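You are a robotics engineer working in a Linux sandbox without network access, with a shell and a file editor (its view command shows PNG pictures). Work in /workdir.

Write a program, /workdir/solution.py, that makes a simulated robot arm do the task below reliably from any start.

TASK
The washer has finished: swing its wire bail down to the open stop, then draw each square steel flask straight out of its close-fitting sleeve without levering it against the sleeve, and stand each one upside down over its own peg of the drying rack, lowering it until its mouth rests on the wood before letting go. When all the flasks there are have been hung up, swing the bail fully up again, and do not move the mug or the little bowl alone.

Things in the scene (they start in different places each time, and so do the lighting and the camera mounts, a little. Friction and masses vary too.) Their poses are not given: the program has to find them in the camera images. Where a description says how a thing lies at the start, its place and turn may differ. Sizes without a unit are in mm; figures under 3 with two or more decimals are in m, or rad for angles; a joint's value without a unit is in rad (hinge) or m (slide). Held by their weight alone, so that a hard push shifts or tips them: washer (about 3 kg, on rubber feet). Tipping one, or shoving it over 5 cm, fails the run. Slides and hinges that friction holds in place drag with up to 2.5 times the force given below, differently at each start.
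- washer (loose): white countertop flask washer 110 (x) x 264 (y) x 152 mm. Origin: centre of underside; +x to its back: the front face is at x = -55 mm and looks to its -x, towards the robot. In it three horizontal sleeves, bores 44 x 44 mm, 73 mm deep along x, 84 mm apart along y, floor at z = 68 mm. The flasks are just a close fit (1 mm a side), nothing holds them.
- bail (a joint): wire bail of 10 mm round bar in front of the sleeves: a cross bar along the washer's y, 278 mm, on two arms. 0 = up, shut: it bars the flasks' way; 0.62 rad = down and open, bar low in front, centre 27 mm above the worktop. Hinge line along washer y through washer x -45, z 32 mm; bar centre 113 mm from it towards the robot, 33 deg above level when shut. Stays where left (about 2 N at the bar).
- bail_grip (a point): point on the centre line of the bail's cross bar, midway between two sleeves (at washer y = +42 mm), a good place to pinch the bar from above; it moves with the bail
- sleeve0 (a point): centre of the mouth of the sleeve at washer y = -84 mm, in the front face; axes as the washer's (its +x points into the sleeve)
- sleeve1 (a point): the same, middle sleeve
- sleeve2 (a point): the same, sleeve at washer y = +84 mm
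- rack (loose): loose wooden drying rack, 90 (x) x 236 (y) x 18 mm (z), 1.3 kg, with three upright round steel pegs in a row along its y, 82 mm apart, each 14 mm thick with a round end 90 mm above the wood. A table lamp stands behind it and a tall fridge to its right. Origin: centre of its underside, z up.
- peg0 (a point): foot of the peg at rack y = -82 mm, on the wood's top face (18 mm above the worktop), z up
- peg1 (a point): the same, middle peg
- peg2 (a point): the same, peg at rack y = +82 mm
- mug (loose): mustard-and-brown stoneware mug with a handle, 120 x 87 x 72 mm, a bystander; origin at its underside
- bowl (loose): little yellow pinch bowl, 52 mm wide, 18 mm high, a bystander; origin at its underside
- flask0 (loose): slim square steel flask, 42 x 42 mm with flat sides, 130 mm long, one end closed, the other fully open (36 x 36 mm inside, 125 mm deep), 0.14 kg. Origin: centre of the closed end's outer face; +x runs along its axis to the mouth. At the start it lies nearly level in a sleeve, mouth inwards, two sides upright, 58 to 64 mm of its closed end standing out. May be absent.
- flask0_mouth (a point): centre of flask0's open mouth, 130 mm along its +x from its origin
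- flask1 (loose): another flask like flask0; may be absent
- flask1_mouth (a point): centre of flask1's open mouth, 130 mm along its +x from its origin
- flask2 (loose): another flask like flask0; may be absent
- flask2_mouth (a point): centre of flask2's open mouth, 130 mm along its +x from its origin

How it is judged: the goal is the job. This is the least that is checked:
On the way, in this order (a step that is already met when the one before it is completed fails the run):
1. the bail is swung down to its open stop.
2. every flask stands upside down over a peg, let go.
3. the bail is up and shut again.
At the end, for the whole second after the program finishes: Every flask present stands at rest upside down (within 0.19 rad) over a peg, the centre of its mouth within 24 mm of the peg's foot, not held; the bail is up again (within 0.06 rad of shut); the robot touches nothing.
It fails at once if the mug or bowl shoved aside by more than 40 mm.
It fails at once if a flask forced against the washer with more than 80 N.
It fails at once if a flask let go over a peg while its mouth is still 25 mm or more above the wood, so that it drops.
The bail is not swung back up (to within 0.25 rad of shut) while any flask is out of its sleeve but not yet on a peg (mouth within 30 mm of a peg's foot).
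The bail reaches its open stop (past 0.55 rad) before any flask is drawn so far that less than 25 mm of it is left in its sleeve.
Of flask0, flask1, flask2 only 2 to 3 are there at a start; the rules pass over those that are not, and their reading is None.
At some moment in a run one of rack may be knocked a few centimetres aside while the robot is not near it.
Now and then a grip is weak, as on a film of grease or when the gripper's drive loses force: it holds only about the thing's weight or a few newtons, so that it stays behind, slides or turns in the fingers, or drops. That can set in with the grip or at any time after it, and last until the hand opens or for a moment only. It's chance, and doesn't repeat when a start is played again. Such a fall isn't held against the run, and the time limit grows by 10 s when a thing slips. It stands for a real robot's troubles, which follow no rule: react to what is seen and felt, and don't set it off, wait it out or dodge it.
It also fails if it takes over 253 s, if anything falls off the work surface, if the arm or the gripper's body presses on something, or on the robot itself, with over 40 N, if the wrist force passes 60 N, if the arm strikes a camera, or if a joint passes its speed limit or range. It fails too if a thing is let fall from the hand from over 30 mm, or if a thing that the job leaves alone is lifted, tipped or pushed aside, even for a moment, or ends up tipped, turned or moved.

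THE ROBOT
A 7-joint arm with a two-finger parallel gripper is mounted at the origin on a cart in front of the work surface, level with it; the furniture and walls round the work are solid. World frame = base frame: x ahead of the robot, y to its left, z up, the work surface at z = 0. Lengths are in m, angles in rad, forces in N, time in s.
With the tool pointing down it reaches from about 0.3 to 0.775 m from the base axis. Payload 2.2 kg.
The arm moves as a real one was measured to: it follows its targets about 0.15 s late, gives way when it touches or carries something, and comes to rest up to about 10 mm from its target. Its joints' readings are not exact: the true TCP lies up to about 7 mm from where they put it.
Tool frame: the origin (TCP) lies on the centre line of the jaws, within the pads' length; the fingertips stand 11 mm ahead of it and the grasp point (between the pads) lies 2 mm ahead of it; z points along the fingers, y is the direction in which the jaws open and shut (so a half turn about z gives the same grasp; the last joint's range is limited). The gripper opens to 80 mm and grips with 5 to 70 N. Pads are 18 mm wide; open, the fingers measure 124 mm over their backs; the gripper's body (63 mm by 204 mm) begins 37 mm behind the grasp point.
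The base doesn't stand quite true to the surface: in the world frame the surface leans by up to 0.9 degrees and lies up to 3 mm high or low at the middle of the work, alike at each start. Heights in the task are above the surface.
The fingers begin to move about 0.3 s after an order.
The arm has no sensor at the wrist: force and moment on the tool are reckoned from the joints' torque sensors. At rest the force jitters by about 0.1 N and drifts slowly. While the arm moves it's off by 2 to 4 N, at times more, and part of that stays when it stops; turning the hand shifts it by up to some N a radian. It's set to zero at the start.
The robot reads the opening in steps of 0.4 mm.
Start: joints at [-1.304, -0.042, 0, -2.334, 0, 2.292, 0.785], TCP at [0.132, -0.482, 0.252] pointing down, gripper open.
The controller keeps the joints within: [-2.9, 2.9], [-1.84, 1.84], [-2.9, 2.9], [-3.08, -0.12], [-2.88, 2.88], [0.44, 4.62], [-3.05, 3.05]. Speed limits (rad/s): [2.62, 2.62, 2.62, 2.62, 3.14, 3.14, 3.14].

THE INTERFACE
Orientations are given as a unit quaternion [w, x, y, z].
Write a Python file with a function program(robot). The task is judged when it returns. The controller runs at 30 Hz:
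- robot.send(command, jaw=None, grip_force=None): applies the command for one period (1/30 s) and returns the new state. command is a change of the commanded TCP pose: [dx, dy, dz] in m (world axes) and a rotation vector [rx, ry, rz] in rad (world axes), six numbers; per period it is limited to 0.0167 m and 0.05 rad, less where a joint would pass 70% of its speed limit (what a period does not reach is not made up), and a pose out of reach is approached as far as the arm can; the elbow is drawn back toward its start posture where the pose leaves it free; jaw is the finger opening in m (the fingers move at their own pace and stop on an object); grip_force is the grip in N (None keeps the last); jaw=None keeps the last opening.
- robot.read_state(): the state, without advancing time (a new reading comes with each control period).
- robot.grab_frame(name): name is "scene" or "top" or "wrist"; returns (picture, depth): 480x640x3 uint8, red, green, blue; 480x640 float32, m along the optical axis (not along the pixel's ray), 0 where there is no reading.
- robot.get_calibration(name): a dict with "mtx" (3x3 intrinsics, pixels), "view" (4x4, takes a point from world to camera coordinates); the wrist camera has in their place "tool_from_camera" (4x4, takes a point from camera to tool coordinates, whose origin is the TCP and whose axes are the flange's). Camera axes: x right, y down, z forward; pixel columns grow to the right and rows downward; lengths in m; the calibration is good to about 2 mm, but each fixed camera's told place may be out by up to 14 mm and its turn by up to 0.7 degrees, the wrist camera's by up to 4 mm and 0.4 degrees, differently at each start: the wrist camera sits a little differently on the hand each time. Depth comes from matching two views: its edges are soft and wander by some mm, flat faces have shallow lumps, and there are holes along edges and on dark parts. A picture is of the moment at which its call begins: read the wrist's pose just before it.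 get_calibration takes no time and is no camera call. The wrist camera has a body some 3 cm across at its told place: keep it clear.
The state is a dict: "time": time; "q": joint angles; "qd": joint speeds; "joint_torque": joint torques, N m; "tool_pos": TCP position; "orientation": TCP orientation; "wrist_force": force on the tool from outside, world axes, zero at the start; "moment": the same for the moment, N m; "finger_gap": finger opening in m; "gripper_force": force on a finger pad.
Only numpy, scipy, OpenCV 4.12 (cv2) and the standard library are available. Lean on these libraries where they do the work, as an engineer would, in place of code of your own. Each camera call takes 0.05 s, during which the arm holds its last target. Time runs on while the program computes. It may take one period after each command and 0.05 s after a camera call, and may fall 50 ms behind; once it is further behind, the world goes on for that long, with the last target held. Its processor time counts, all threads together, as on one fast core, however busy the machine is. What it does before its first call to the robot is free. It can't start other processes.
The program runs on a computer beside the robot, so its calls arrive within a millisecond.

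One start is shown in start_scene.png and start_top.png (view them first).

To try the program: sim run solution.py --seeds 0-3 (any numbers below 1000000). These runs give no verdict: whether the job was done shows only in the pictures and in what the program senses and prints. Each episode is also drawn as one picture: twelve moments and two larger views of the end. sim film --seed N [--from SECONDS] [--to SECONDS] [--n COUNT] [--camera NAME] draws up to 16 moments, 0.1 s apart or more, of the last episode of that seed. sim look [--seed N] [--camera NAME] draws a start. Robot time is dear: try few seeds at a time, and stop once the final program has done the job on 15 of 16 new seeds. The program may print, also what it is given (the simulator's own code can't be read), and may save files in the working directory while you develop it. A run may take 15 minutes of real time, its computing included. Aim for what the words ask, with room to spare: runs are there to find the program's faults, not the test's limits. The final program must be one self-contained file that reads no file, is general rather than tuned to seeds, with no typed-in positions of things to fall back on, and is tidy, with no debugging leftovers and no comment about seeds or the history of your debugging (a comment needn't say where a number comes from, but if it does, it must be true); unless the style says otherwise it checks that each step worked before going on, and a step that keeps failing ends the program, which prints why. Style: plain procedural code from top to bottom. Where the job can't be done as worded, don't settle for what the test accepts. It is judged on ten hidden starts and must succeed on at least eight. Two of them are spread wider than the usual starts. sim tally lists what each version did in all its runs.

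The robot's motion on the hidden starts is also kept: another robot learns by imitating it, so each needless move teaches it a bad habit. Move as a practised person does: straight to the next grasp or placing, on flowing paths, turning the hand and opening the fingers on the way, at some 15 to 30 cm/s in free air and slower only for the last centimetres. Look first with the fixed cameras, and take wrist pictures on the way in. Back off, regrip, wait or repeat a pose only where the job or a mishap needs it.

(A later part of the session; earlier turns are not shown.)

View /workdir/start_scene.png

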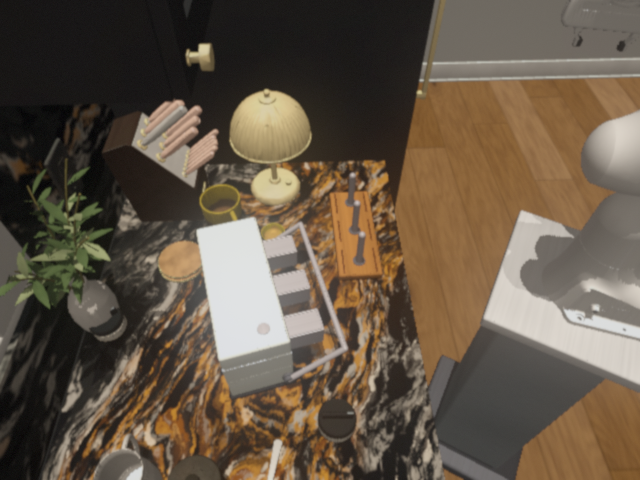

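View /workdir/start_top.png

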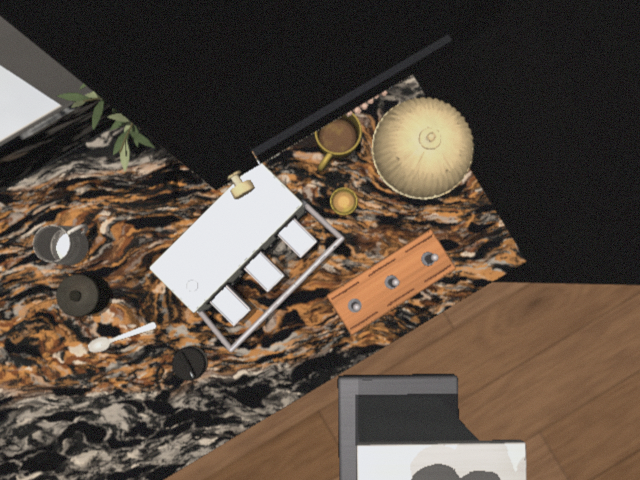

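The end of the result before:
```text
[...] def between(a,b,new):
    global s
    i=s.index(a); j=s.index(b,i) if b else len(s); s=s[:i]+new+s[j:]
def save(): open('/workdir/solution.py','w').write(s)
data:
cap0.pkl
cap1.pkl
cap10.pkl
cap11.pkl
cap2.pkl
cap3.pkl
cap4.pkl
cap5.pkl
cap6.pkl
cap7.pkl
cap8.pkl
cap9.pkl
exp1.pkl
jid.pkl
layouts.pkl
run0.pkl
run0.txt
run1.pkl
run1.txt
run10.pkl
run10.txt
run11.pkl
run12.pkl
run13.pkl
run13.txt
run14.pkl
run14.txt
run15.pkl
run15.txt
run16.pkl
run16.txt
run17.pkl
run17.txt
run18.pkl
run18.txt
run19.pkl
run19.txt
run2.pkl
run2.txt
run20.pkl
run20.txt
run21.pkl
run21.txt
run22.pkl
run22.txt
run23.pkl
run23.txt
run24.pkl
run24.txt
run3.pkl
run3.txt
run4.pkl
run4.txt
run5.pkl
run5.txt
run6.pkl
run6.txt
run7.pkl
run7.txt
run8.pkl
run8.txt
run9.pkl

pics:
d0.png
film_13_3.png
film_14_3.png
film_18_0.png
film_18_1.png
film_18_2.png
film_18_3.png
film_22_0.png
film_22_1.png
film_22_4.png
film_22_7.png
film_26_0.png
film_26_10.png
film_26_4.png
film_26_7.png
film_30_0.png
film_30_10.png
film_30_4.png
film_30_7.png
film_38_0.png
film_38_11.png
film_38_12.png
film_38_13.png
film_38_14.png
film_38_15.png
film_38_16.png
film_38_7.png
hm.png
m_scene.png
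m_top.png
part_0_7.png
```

View /workdir/pics/film_38_14.png

```bash
cd /workdir && cat data/run20.txt; echo ======; cat data/run21.txt | tail -40
```

```bash
cd /workdir && cat data/run23.txt; echo ======; cat data/run19.txt; cat dev/plantest.py
```

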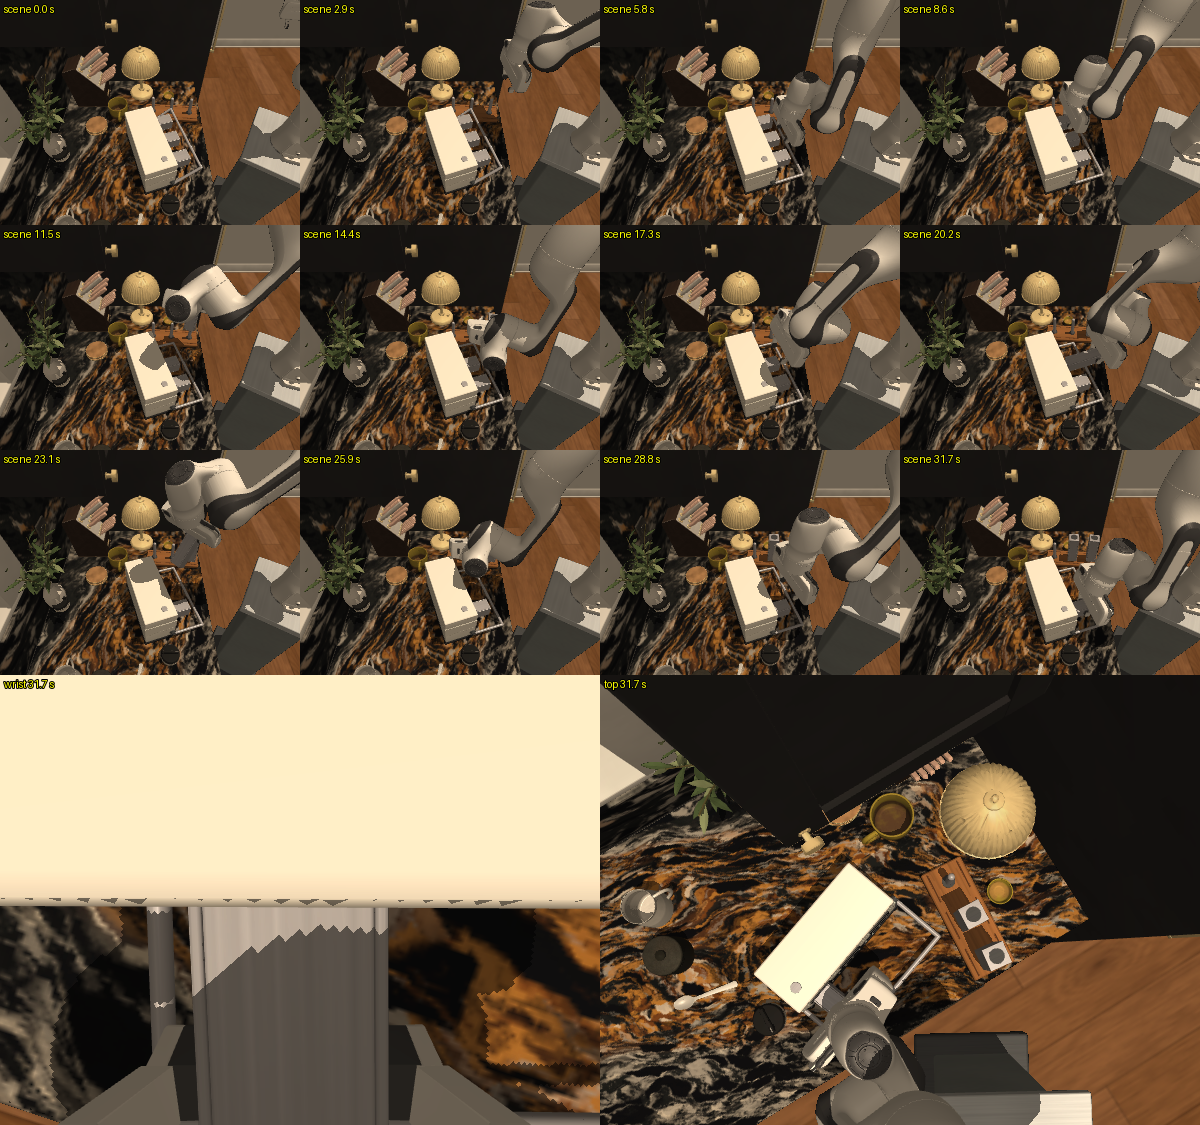

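```text
  0.0-  0.0 w  2 start_arm [3ms] 
  0.0-  0.0 w  9 survey [1028ms] W 463.5 355.5 0.0 y48.80 R 489.0 116.8 0.0 y-64.08 [0, 1, 2]
  3.5-  3.5 w 18 see_washer [60ms] True 466.4 345.1 0.9 y48.74
  3.8-  3.8 w 20 see_washer [35ms] True 466.1 345.0 0.5 y48.76
  5.9-  5.9 w 28 see_bail [20ms] True 0.620
  0.0-  5.9 w 28 open_bail [1364ms] True
  5.9-  5.9 w 28 hold_of [0ms] 11.7 -41.5 49.8
  5.9-  5.9 w 28 plan_grasp [422ms] lean 15 cost 8.7
  7.2-  7.2 w 33 see_washer [36ms] True 466.2 344.4 0.8 y48.57
  7.2-  7.2 w 33 see_sleeve [4ms] -116.7 -84.0 87.1 y0.00 dip -3.0
  5.9-  7.9 w 34 reach_for_flask [777ms] miss [ 1.  0. -3. 19.  3.  3.]
  8.1-  8.1 w 36 check_rack [95ms] True 491.9 106.5 2.2 y-64.08
  8.1-  8.1 w 36 hold_of [0ms] 14.7 15.3 -4.3
  8.1-  8.1 w 36 plan_carry [311ms] peg 0 yaw 112 cost 5.8
 10.1- 10.1 w 45 see_held [20ms] 15.1 15.3 -2.9
 10.1- 10.1 w 45 see_rack [8ms] True 494.8 100.3 2.0 y-64.08
 10.2- 10.2 w 47 see_held [19ms] 14.9 15.3 -3.0
 10.2- 10.2 w 47 see_rack [0ms] True 496.3 100.2 2.2 y-62.63
 10.5- 10.5 w 49 see_held [20ms] 15.0 15.3 -3.1
 10.5- 10.5 w 49 see_rack [4ms] True 495.4 99.9 2.6 y-63.76
 11.7- 11.7 w 53 see_held [20ms] 15.0 15.3 -2.9
 11.7- 11.7 w 53 see_rack [4ms] True 495.4 99.9 2.6 y-63.76
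  8.5- 12.0 w 54 carry [764ms] arrived
 12.0- 12.0 w 56 check_rack [117ms] True 495.4 99.9 2.6 y-63.76
 13.7- 13.7 w 63 check_rack [116ms] True 495.4 99.9 2.6 y-63.76
 12.0- 13.7 w 63 lower_onto_peg [510ms] True h -2.8 F [-1.7  0.3  1.8]
  7.9- 13.7 w 63 hang_flask [1744ms] True
 13.7- 13.7 w 64 hold_of [0ms] -74.9 -121.8 -42.9
 13.7- 13.7 w 64 plan_grasp [500ms] lean 25 cost 19.4
 17.3- 17.3 w 76 see_washer [44ms] True 466.8 345.4 1.1 y48.51
 17.3- 17.3 w 76 see_sleeve [0ms] -112.1 0.0 86.1 y0.00 dip -2.9
 13.7- 18.1 w 78 reach_for_flask [1329ms] miss [ 4. -1. -3. -4. -6. -2.]
 18.3- 18.3 w 82 check_rack [97ms] True 495.4 99.9 2.6 y-63.76
 18.3- 18.3 w 82 hold_of [0ms] 25.0 15.2 -0.9
 18.3- 18.3 w 82 plan_carry [424ms] peg 1 yaw 97 cost 13.9
 21.0- 21.0 w 98 see_held [20ms] 25.2 15.2 -1.4
 21.0- 21.0 w 98 see_rack [0ms] True 495.4 99.9 2.6 y-63.76
 22.0- 22.0 w103 see_held [20ms] 25.1 15.2 -1.4
 22.0- 22.0 w103 see_rack [4ms] False 503.0 76.7 2.5 y-63.76
 18.7- 22.0 w103 carry [691ms] rack
 22.1- 22.1 w107 check_rack [112ms] True 503.0 76.7 2.5 y-63.76
 22.1- 22.1 w108 plan_carry [444ms] peg 1 yaw 116 cost 5.2
 22.8- 22.8 w116 see_held [16ms] 25.2 15.2 -1.3
 22.8- 22.8 w116 see_rack [4ms] True 503.2 76.7 3.2 y-63.76
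 23.1- 23.1 w119 see_held [21ms] 25.2 15.2 -1.3
 23.1- 23.1 w119 see_rack [0ms] True 502.1 76.1 3.4 y-64.51
 23.5- 23.5 w123 see_held [23ms] 25.2 15.2 -1.2
 23.5- 23.5 w123 see_rack [3ms] True 502.5 76.2 3.6 y-64.20
 24.0- 24.0 w129 see_held [23ms] 25.1 15.2 -1.3
 24.0- 24.0 w129 see_rack [5ms] True 502.5 76.2 3.6 y-64.20
 22.1- 24.3 w130 carry [611ms] arrived
 24.3- 24.3 w135 check_rack [103ms] True 502.5 76.2 3.6 y-64.20
 25.9- 25.9 w146 check_rack [108ms] True 502.5 76.2 3.6 y-64.20
 24.3- 25.9 w146 lower_onto_peg [459ms] True h -3.6 F [-2.6  1.7  1.2]
 18.1- 25.9 w146 hang_flask [2922ms] True
 26.0- 26.0 w146 hold_of [0ms] -64.4 -61.1 -42.8
 26.0- 26.0 w147 plan_grasp [519ms] lean 15 cost 55.3
 29.1- 29.1 w159 see_washer [32ms] True 469.1 345.5 0.9 y48.92
 29.1- 29.1 w159 see_sleeve [4ms] -116.1 84.0 85.5 y0.00 dip -3.0
 26.0- 29.8 w161 reach_for_flask [1152ms] miss [ 1. -1. -2.  2. -2. -7.]
 30.1- 30.1 w165 check_rack [114ms] True 502.5 76.2 3.6 y-64.20
 30.1- 30.1 w165 hold_of [0ms] 14.9 15.8 -1.5
 30.1- 30.1 w167 plan_carry [488ms] peg 2 yaw 121 cost 132.4
======
 47.2- 47.2 w163 check_rack [111ms] True 488.1 73.0 0.9 y44.60
 49.6- 49.6 w171 see_bail [28ms] True 0.060
 49.6- 49.6 w171 see_washer [28ms] True 551.0 365.9 2.7 y36.29
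 49.6- 49.6 w171 see_bail [32ms] True 0.060
 44.8- 49.6 w171 shut_bail [1709ms] False
 51.1- 51.1 w178 see_bail [24ms] True 0.060
 51.1- 51.1 w178 see_washer [35ms] True 551.2 365.9 2.9 y36.42
 51.9- 51.9 w189 check_rack [114ms] True 488.1 73.0 0.9 y44.60
 54.4- 54.4 w202 see_bail [24ms] True 0.060
 54.4- 54.4 w202 see_washer [27ms] True 550.9 365.7 2.9 y36.26
 54.4- 54.4 w202 see_bail [24ms] True 0.060
 49.6- 54.4 w202 shut_bail [1650ms] False
 55.8- 55.8 w208 see_bail [20ms] True 0.060
 55.8- 55.8 w208 see_washer [28ms] True 551.1 366.2 3.1 y36.50
 56.6- 56.6 w216 check_rack [103ms] True 488.1 73.0 0.9 y44.60
 59.1- 59.1 w230 see_bail [26ms] True 0.060
 59.1- 59.1 w230 see_washer [27ms] True 550.8 365.8 2.9 y36.20
 59.1- 59.1 w230 see_bail [28ms] True 0.060
 54.4- 59.1 w230 shut_bail [1490ms] False
 60.6- 60.6 w240 see_bail [30ms] True 0.060
 60.6- 60.6 w240 see_washer [32ms] True 551.2 366.2 3.1 y36.48
 61.4- 61.4 w249 check_rack [128ms] True 488.1 73.0 0.9 y44.60
 63.9- 63.9 w265 see_bail [27ms] True 0.060
 63.9- 63.9 w265 see_washer [33ms] True 551.0 365.7 3.0 y36.26
 63.9- 63.9 w266 see_bail [35ms] True 0.060
 59.1- 63.9 w266 shut_bail [1658ms] False
 65.4- 65.4 w278 see_bail [26ms] True 0.060
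 65.4- 65.4 w278 see_washer [32ms] True 551.2 366.2 3.1 y36.48
 66.2- 66.2 w289 check_rack [103ms] True 488.1 73.0 0.9 y44.60
 68.6- 68.6 w303 see_bail [35ms] True 0.060
 68.6- 68.6 w303 see_washer [39ms] True 550.9 365.9 2.7 y36.27
 68.6- 68.6 w303 see_bail [38ms] True 0.060
 63.9- 68.6 w303 shut_bail [1686ms] False
 70.1- 70.1 w316 see_bail [32ms] True 0.060
 70.1- 70.1 w316 see_washer [34ms] True 551.1 365.9 3.1 y36.39
 71.0- 71.0 w327 check_rack [111ms] True 488.1 73.0 0.9 y44.60
 73.4- 73.4 w337 see_bail [34ms] True 0.060
 73.4- 73.4 w337 see_washer [39ms] True 551.0 366.0 2.8 y36.40
 73.4- 73.4 w337 see_bail [34ms] True 0.060
 68.6- 73.4 w337 shut_bail [1669ms] False
```

```text
  0.0-  0.0 w  2 start_arm [4ms] 
  0.0-  0.0 w 10 survey [1013ms] W 554.2 370.2 0.0 y19.42 R 453.3 126.8 0.0 y49.48 [0, 2]
  3.9-  3.9 w 19 see_washer [56ms] True 561.2 371.5 0.6 y19.59
  4.2-  4.2 w 23 see_washer [36ms] True 561.1 371.1 0.6 y19.54
  5.0-  5.0 w 27 see_bail [28ms] True 0.120
  0.0-  5.0 w 27 open_bail [1115ms] False
  6.2-  6.2 w 34 see_washer [36ms] True 561.6 371.6 0.8 y19.49
  6.5-  6.5 w 38 see_washer [36ms] True 561.5 371.5 0.9 y19.59
  8.2-  8.2 w 46 see_bail [28ms] True 0.620
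  5.0-  8.2 w 46 open_bail [1108ms] True
  8.2-  8.2 w 46 hold_of [0ms] 11.5 -43.6 49.8
  8.2-  8.2 w 47 plan_grasp [523ms] lean 20 cost 8.9
  9.7-  9.7 w 55 see_washer [39ms] True 560.9 370.1 1.3 y19.54
  9.7-  9.7 w 55 see_sleeve [4ms] -112.1 -84.0 87.5 y0.00 dip -2.7
  8.2- 10.5 w 57 reach_for_flask [1035ms] miss [ 3.  2. -4. -1. -5.  4.]
 10.8- 10.8 w 65 check_rack [117ms] True 460.3 128.1 -0.9 y49.48
 10.8- 10.8 w 65 hold_of [0ms] 20.0 13.5 0.7
 10.8- 10.8 w 66 plan_carry [527ms] peg 1 yaw 107 cost 7.4
 12.7- 12.7 w111 see_held [45ms] 30.7 13.5 -1.6
 12.7- 12.7 w111 see_rack [7ms] True 458.7 124.7 -0.3 y49.48
 11.1- 12.7 w111 carry [463ms] turned
 12.9- 12.9 w112 plan_carry [386ms] peg 1 yaw 107 cost 4.8
 13.4- 13.4 w120 see_held [19ms] 30.8 13.5 -1.6
 13.4- 13.4 w120 see_rack [4ms] True 458.7 124.8 -0.1 y49.48
 14.1- 14.1 w127 see_held [20ms] 30.6 13.5 -1.7
 14.1- 14.1 w127 see_rack [4ms] True 459.3 123.9 0.3 y48.88
 14.7- 14.7 w134 see_held [27ms] 30.5 13.5 -1.7
 14.7- 14.7 w134 see_rack [4ms] True 460.4 122.2 1.0 y48.63
 15.6- 15.6 w146 see_held [45ms] 30.6 13.5 -1.6
 15.6- 15.6 w146 see_rack [9ms] True 459.9 123.3 1.0 y48.63
 12.9- 15.9 w148 carry [785ms] arrived
 15.9- 15.9 w155 check_rack [105ms] True 459.9 123.3 1.0 y48.63
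 17.4- 17.4 w176 check_rack [106ms] True 459.9 123.3 1.0 y48.63
 15.9- 17.4 w176 lower_onto_peg [463ms] True h 0.9 F [-5.3 -3.1  4.1]
 10.5- 17.4 w176 hang_flask [2832ms] True
 17.5- 17.5 w176 hold_of [0ms] -55.1 -59.4 -46.3
 17.5- 17.5 w177 plan_grasp [492ms] lean 25 cost 9.5
 20.9- 20.9 w197 see_washer [40ms] True 561.1 370.5 2.4 y19.72
 20.9- 20.9 w197 see_sleeve [3ms] -114.2 84.0 85.9 y0.00 dip -2.7
 17.5- 21.6 w202 reach_for_flask [1261ms] miss [  4.   1.  -2.   6.  -6. -23.]
 21.8- 21.8 w213 check_rack [110ms] True 459.9 123.3 1.0 y48.63
 21.8- 21.8 w213 hold_of [0ms] 25.0 15.1 -1.8
 21.8- 21.8 w214 plan_carry [432ms] peg 2 yaw 76 cost 6.2
 23.8- 23.8 w230 see_held [24ms] 25.3 15.1 -0.0
 23.8- 23.8 w230 see_rack [0ms] True 459.9 123.3 1.0 y48.63
 24.6- 24.6 w236 see_held [20ms] 25.1 15.1 -0.1
 24.6- 24.6 w236 see_rack [4ms] True 458.8 123.6 -0.6 y48.63
 25.0- 25.0 w244 see_held [24ms] 25.2 15.1 0.1
 25.0- 25.0 w244 see_rack [5ms] True 458.8 123.3 0.1 y48.63
 25.4- 25.4 w251 see_held [30ms] 25.3 15.1 0.2
 25.4- 25.4 w251 see_rack [6ms] True 458.4 122.6 0.1 y48.63
 22.2- 25.6 w252 carry [901ms] arrived
 25.6- 25.6 w261 check_rack [114ms] True 458.4 122.6 0.1 y48.63
 27.3- 27.3 w277 check_rack [125ms] True 458.4 122.6 0.1 y48.63
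 25.6- 27.3 w277 lower_onto_peg [536ms] True h -1.5 F [-5.6 -1.5 10.1]
 21.6- 27.3 w277 hang_flask [2042ms] True
 30.1- 30.1 w293 see_bail [24ms] True 0.620
 30.1- 30.1 w293 see_washer [47ms] True 563.0 371.0 0.5 y19.55
 30.9- 30.9 w306 check_rack [128ms] False 427.9 122.0 0.1 y46.95
 34.4- 34.4 w327 see_bail [39ms] True 0.000
 34.4- 34.4 w327 see_washer [38ms] True 562.0 370.7 1.6 y19.42
 34.4- 34.4 w327 see_bail [45ms] True 0.010
 27.4- 34.4 w327 shut_bail [2277ms] True
======
  0.0-  0.0 w  1 start_arm [4ms] 
  0.0-  0.0 w  5 survey [513ms] W 567.3 377.6 0.0 y40.39 R 469.2 105.8 0.0 y-7.63 [0, 2]
  3.9-  3.9 w 10 see_washer [28ms] True 568.0 375.3 1.0 y40.97
  4.2-  4.2 w 11 see_washer [19ms] True 567.7 375.6 0.2 y41.17
  6.0-  6.0 w 13 see_bail [12ms] True 0.620
  0.0-  6.0 w 13 open_bail [666ms] True
  6.0-  6.0 w 13 hold_of [0ms] 11.5 -41.6 48.6
  6.0-  6.0 w 14 plan_grasp [248ms] lean 20 cost 10.1
  7.6-  7.6 w 16 see_washer [26ms] True 567.6 373.8 2.4 y41.01
  7.6-  7.6 w 16 see_sleeve [0ms] -116.3 -84.0 87.1 y0.00 dip -3.0
  6.0-  8.3 w 17 reach_for_flask [477ms] miss [ 3.  3. -2. 13. -1.  8.]
  8.6-  8.6 w 18 check_rack [46ms] True 469.9 103.5 -0.3 y-7.63
  8.6-  8.6 w 18 hold_of [0ms] 19.8 15.9 -0.0
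  8.6-  8.6 w 18 plan_carry [196ms] peg 1 yaw 113 cost 8.0
 10.5- 10.5 w 23 see_held [13ms] 20.1 15.9 0.5
 10.5- 10.5 w 23 see_rack [3ms] True 469.9 103.5 -0.3 y-7.63
 11.0- 11.0 w 24 see_held [8ms] 20.4 15.9 0.4
 11.0- 11.0 w 24 see_rack [0ms] True 469.9 103.5 -0.3 y-7.63
 11.1- 11.1 w 25 see_held [10ms] 20.3 15.9 0.3
 11.1- 11.1 w 25 see_rack [0ms] True 469.9 103.5 -0.3 y-7.63
 12.3- 12.3 w 28 see_held [11ms] 20.6 15.9 0.5
 12.3- 12.3 w 28 see_rack [4ms] True 469.9 103.5 -0.3 y-7.63
  8.9- 12.6 w 28 carry [476ms] arrived
 12.6- 12.6 w 29 check_rack [52ms] True 469.9 103.5 -0.3 y-7.63
 14.2- 14.2 w 33 check_rack [63ms] False 470.6 109.4 -0.3 y5.07
 12.6- 14.2 w 33 lower_onto_peg [276ms] False h -0.5 F [-0.3  1.6  3.8]
 14.3- 14.3 w 33 plan_carry [251ms] peg 1 yaw 136 cost 9.2
 14.9- 14.9 w 35 see_held [16ms] 20.6 15.9 0.6
 14.9- 14.9 w 35 see_rack [4ms] True 470.6 109.4 -0.3 y5.07
 15.9- 15.9 w 37 see_held [14ms] 30.2 15.9 -0.6
 15.9- 15.9 w 37 see_rack [0ms] True 475.8 114.2 1.1 y5.07
 14.3- 15.9 w 37 carry [248ms] turned
 16.0- 16.0 w 38 plan_carry [203ms] peg 1 yaw 124 cost 3.8
 16.1- 16.1 w 39 see_held [12ms] 30.1 15.9 -0.7
 16.1- 16.1 w 39 see_rack [1ms] True 475.9 115.2 1.1 y5.07
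 16.4- 16.4 w 40 see_held [12ms] 30.2 15.9 -0.6
 16.4- 16.4 w 40 see_rack [4ms] True 475.4 114.8 1.3 y5.07
 16.7- 16.7 w 41 see_held [14ms] 30.0 15.9 -0.7
 16.7- 16.7 w 41 see_rack [4ms] True 475.7 114.7 1.2 y5.07
 17.2- 17.2 w 42 see_held [15ms] 30.1 15.9 -0.6
 17.2- 17.2 w 42 see_rack [4ms] True 475.7 114.7 1.2 y5.07
 16.0- 17.5 w 43 carry [324ms] arrived
 17.5- 17.5 w 44 check_rack [93ms] False 472.0 111.0 1.2 y-17.16
 17.5- 17.5 w 44 lower_onto_peg [94ms] False h 115.4 F [ 0.   0.8 -1.2]
 17.7- 17.7 w 45 plan_carry [356ms] peg 1 yaw 124 cost 6.6
 17.8- 17.8 w 46 see_held [12ms] 30.0 15.9 -0.6
 17.8- 17.8 w 46 see_rack [4ms] True 472.0 111.0 1.2 y-17.16
 18.4- 18.4 w 47 see_held [14ms] 30.0 15.9 -0.6
 18.4- 18.4 w 47 see_rack [4ms] True 472.0 111.0 1.2 y-17.16
 17.7- 18.6 w 48 carry [203ms] arrived
 18.6- 18.6 w 49 check_rack [84ms] True 472.0 111.0 1.2 y-17.16
 20.4- 20.4 w 53 check_rack [83ms] True 472.0 111.0 1.2 y-17.16
 18.6- 20.4 w 53 lower_onto_peg [356ms] True h -3.1 F [-0.2  1.5  2. ]
  8.3- 20.4 w 53 hang_flask [3093ms] True
 20.4- 20.4 w 53 hold_of [0ms] -58.7 -128.5 -38.7
 20.4- 20.4 w 54 plan_grasp [355ms] lean 25 cost 9.6
 23.8- 23.8 w 61 see_washer [27ms] True 567.9 375.8 1.2 y41.38
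 23.8- 23.8 w 61 see_sleeve [0ms] -116.6 84.0 87.0 y0.00 dip -3.1
 20.4- 24.4 w 62 reach_for_flask [939ms] miss [  3.   2.  -1.  15.   2. -11.]
 24.7- 24.7 w 64 check_rack [71ms] False 457.2 119.0 1.2 y-7.00
 24.7- 24.7 w 64 hold_of [0ms] 24.9 15.3 -0.9
 24.7- 24.7 w 64 plan_carry [275ms] peg 2 yaw 114 cost 5.9
 26.6- 26.6 w 71 see_held [24ms] 25.1 15.3 -1.4
 26.6- 26.6 w 71 see_rack [0ms] True 457.2 119.0 1.2 y-7.00
 27.4- 27.4 w 73 see_held [16ms] 25.2 15.3 -1.3
 27.4- 27.4 w 73 see_rack [0ms] True 459.1 115.1 0.2 y-7.00
 27.6- 27.6 w 74 see_held [16ms] 25.2 15.3 -1.4
 27.6- 27.6 w 74 see_rack [4ms] True 458.7 115.5 1.4 y-7.00
 28.4- 28.4 w 76 see_held [15ms] 25.1 15.3 -1.2
 28.4- 28.4 w 76 see_rack [4ms] True 458.7 115.5 1.4 y-7.00
 25.0- 28.6 w 77 carry [642ms] arrived
 28.6- 28.6 w 79 check_rack [109ms] True 458.7 115.5 1.4 y-7.00
 30.2- 30.2 w 84 check_rack [96ms] True 458.7 115.5 1.4 y-7.00
 28.6- 30.2 w 84 lower_onto_peg [420ms] True h -0.7 F [-0.3  1.6  2.2]
 24.4- 30.2 w 84 hang_flask [1463ms] True
 32.9- 32.9 w 92 see_bail [23ms] True 0.600
 32.9- 32.9 w 92 see_washer [32ms] True 569.7 375.4 0.4 y40.72
 33.7- 33.7 w 96 check_rack [79ms] True 458.7 115.5 1.4 y-7.00
 37.2- 37.2 w105 see_bail [36ms] True 0.000
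 37.2- 37.2 w105 see_washer [36ms] True 569.0 375.0 1.4 y40.87
 37.2- 37.2 w106 see_bail [32ms] True 0.000
 30.3- 37.2 w106 shut_bail [1841ms] True
from fake import *
from multiprocessing import Pool
np.set_printoptions(precision=2,suppress=True,linewidth=200)
def go(arm,way):
    p=S.spline(way,8)[None]; tr,sec,dx,miss=S.predict(arm.state['q'],p); arm.state=dict(arm.state,q=tr[0,-1]); arm.pose=way[-1,:6].copy()
    sl=np.minimum(tr[0]-S.JOINT_LOW,S.JOINT_HIGH-tr[0]).min(0)
    return f'T{sec.sum():.1f} dx{dx[0]:.2f} miss{miss[0]:.3f} slack{sl.min():.2f}@{sl.argmin()+1}'
def detail(arm,sc,way,jaw,fl,bail=True,held=None):
    p=S.spline(way,6); t=S.hand_frames(p)
    o=[int(S.room(sc,t[2:],b,fl,bail).min()*1e3) for b in S.hand_balls(arm,jaw)]
    F=S.link_frames(S.predict(arm.state['q'],p[None])[0][0])[:,4]
    o+=[int(S.room(sc,F,S.FOREARM_BALLS,fl).min()*1e3),int(S.rod_distance(S.ball_centres(F,S.FOREARM_BALLS[:2]),0*S.UP,.33*S.UP,.13).min()*1e3)]
    if held is not None: o.append(int(S.room(sc,(t@held)[p[:,6]>S.BRISK],np.array([(x, 0, 0, 0.024) for x in np.linspace(0.02, 0.11, 4)]),fl).min()*1e3))
    return o
def run(a):
    k,leans=a
    cv2.setNumThreads(1); out=[]
    arm=S.start_arm(Fake(k)); sc=S.survey(arm); sc.count=len(sc.sleeved)
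    angles=np.linspace(-.03,.65,5); places = [(y, (0, pitch, 0)) for y in (-0.042, 0.0, 0.042, 0.084, 0.115) for pitch in (0.1, 0.2)]
    t=time.process_time()
    c,way,cost=S.best_route(arm,sc,[(S.departure(arm,0,0),S.bail_arrival(sc,y,angles,tu,.016)) for y,tu in places],.064,S.standing_flasks(sc),bail=False)
    out.append(f'{k} bail {places[c]} cost {cost:.1f} {detail(arm,sc,way,.064,S.standing_flasks(sc),False)} {go(arm,way)}'); sc.bail=.62
    for sl in sorted(sc.sleeved):
        fl=sc.washer@sc.sleeved[sl]; t=time.process_time()
        lean,way,cost=S.plan_grasp(arm,sc,fl,sl,np.radians(leans)); t1=time.process_time()-t
        d1=detail(arm,sc,way,.064,S.standing_flasks(sc)); r1=go(arm,way)
        leave=S.draw_departure(sc,arm.pose,sl); del sc.sleeved[sl]; t=time.process_time()
        peg,way,c2=S.plan_carry(arm,sc,(lean,),leave,S.standing_flasks(sc)); t2=time.process_time()-t
        d2=detail(arm,sc,way,.042,S.standing_flasks(sc),held=S.in_hand(lean)); r2=go(arm,way)
        out.append(f'   sl{sl} lean {np.degrees(lean):.0f} cost {cost:.1f} {d1} {r1} | peg {peg} yaw {np.degrees(way[-1,3]):.0f} cost {c2:.1f} {d2} {r2}')
        sc.hung[peg]=np.linalg.inv(sc.rack)@S.hand_frames(arm.pose)@S.in_hand(lean)
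    return '\n'.join(out)
if __name__=='__main__':
  with Pool(4) as p: print('\n'.join(p.map(run,[(k,eval(sys.argv[1])) for k in eval(sys.argv[2])])))
```

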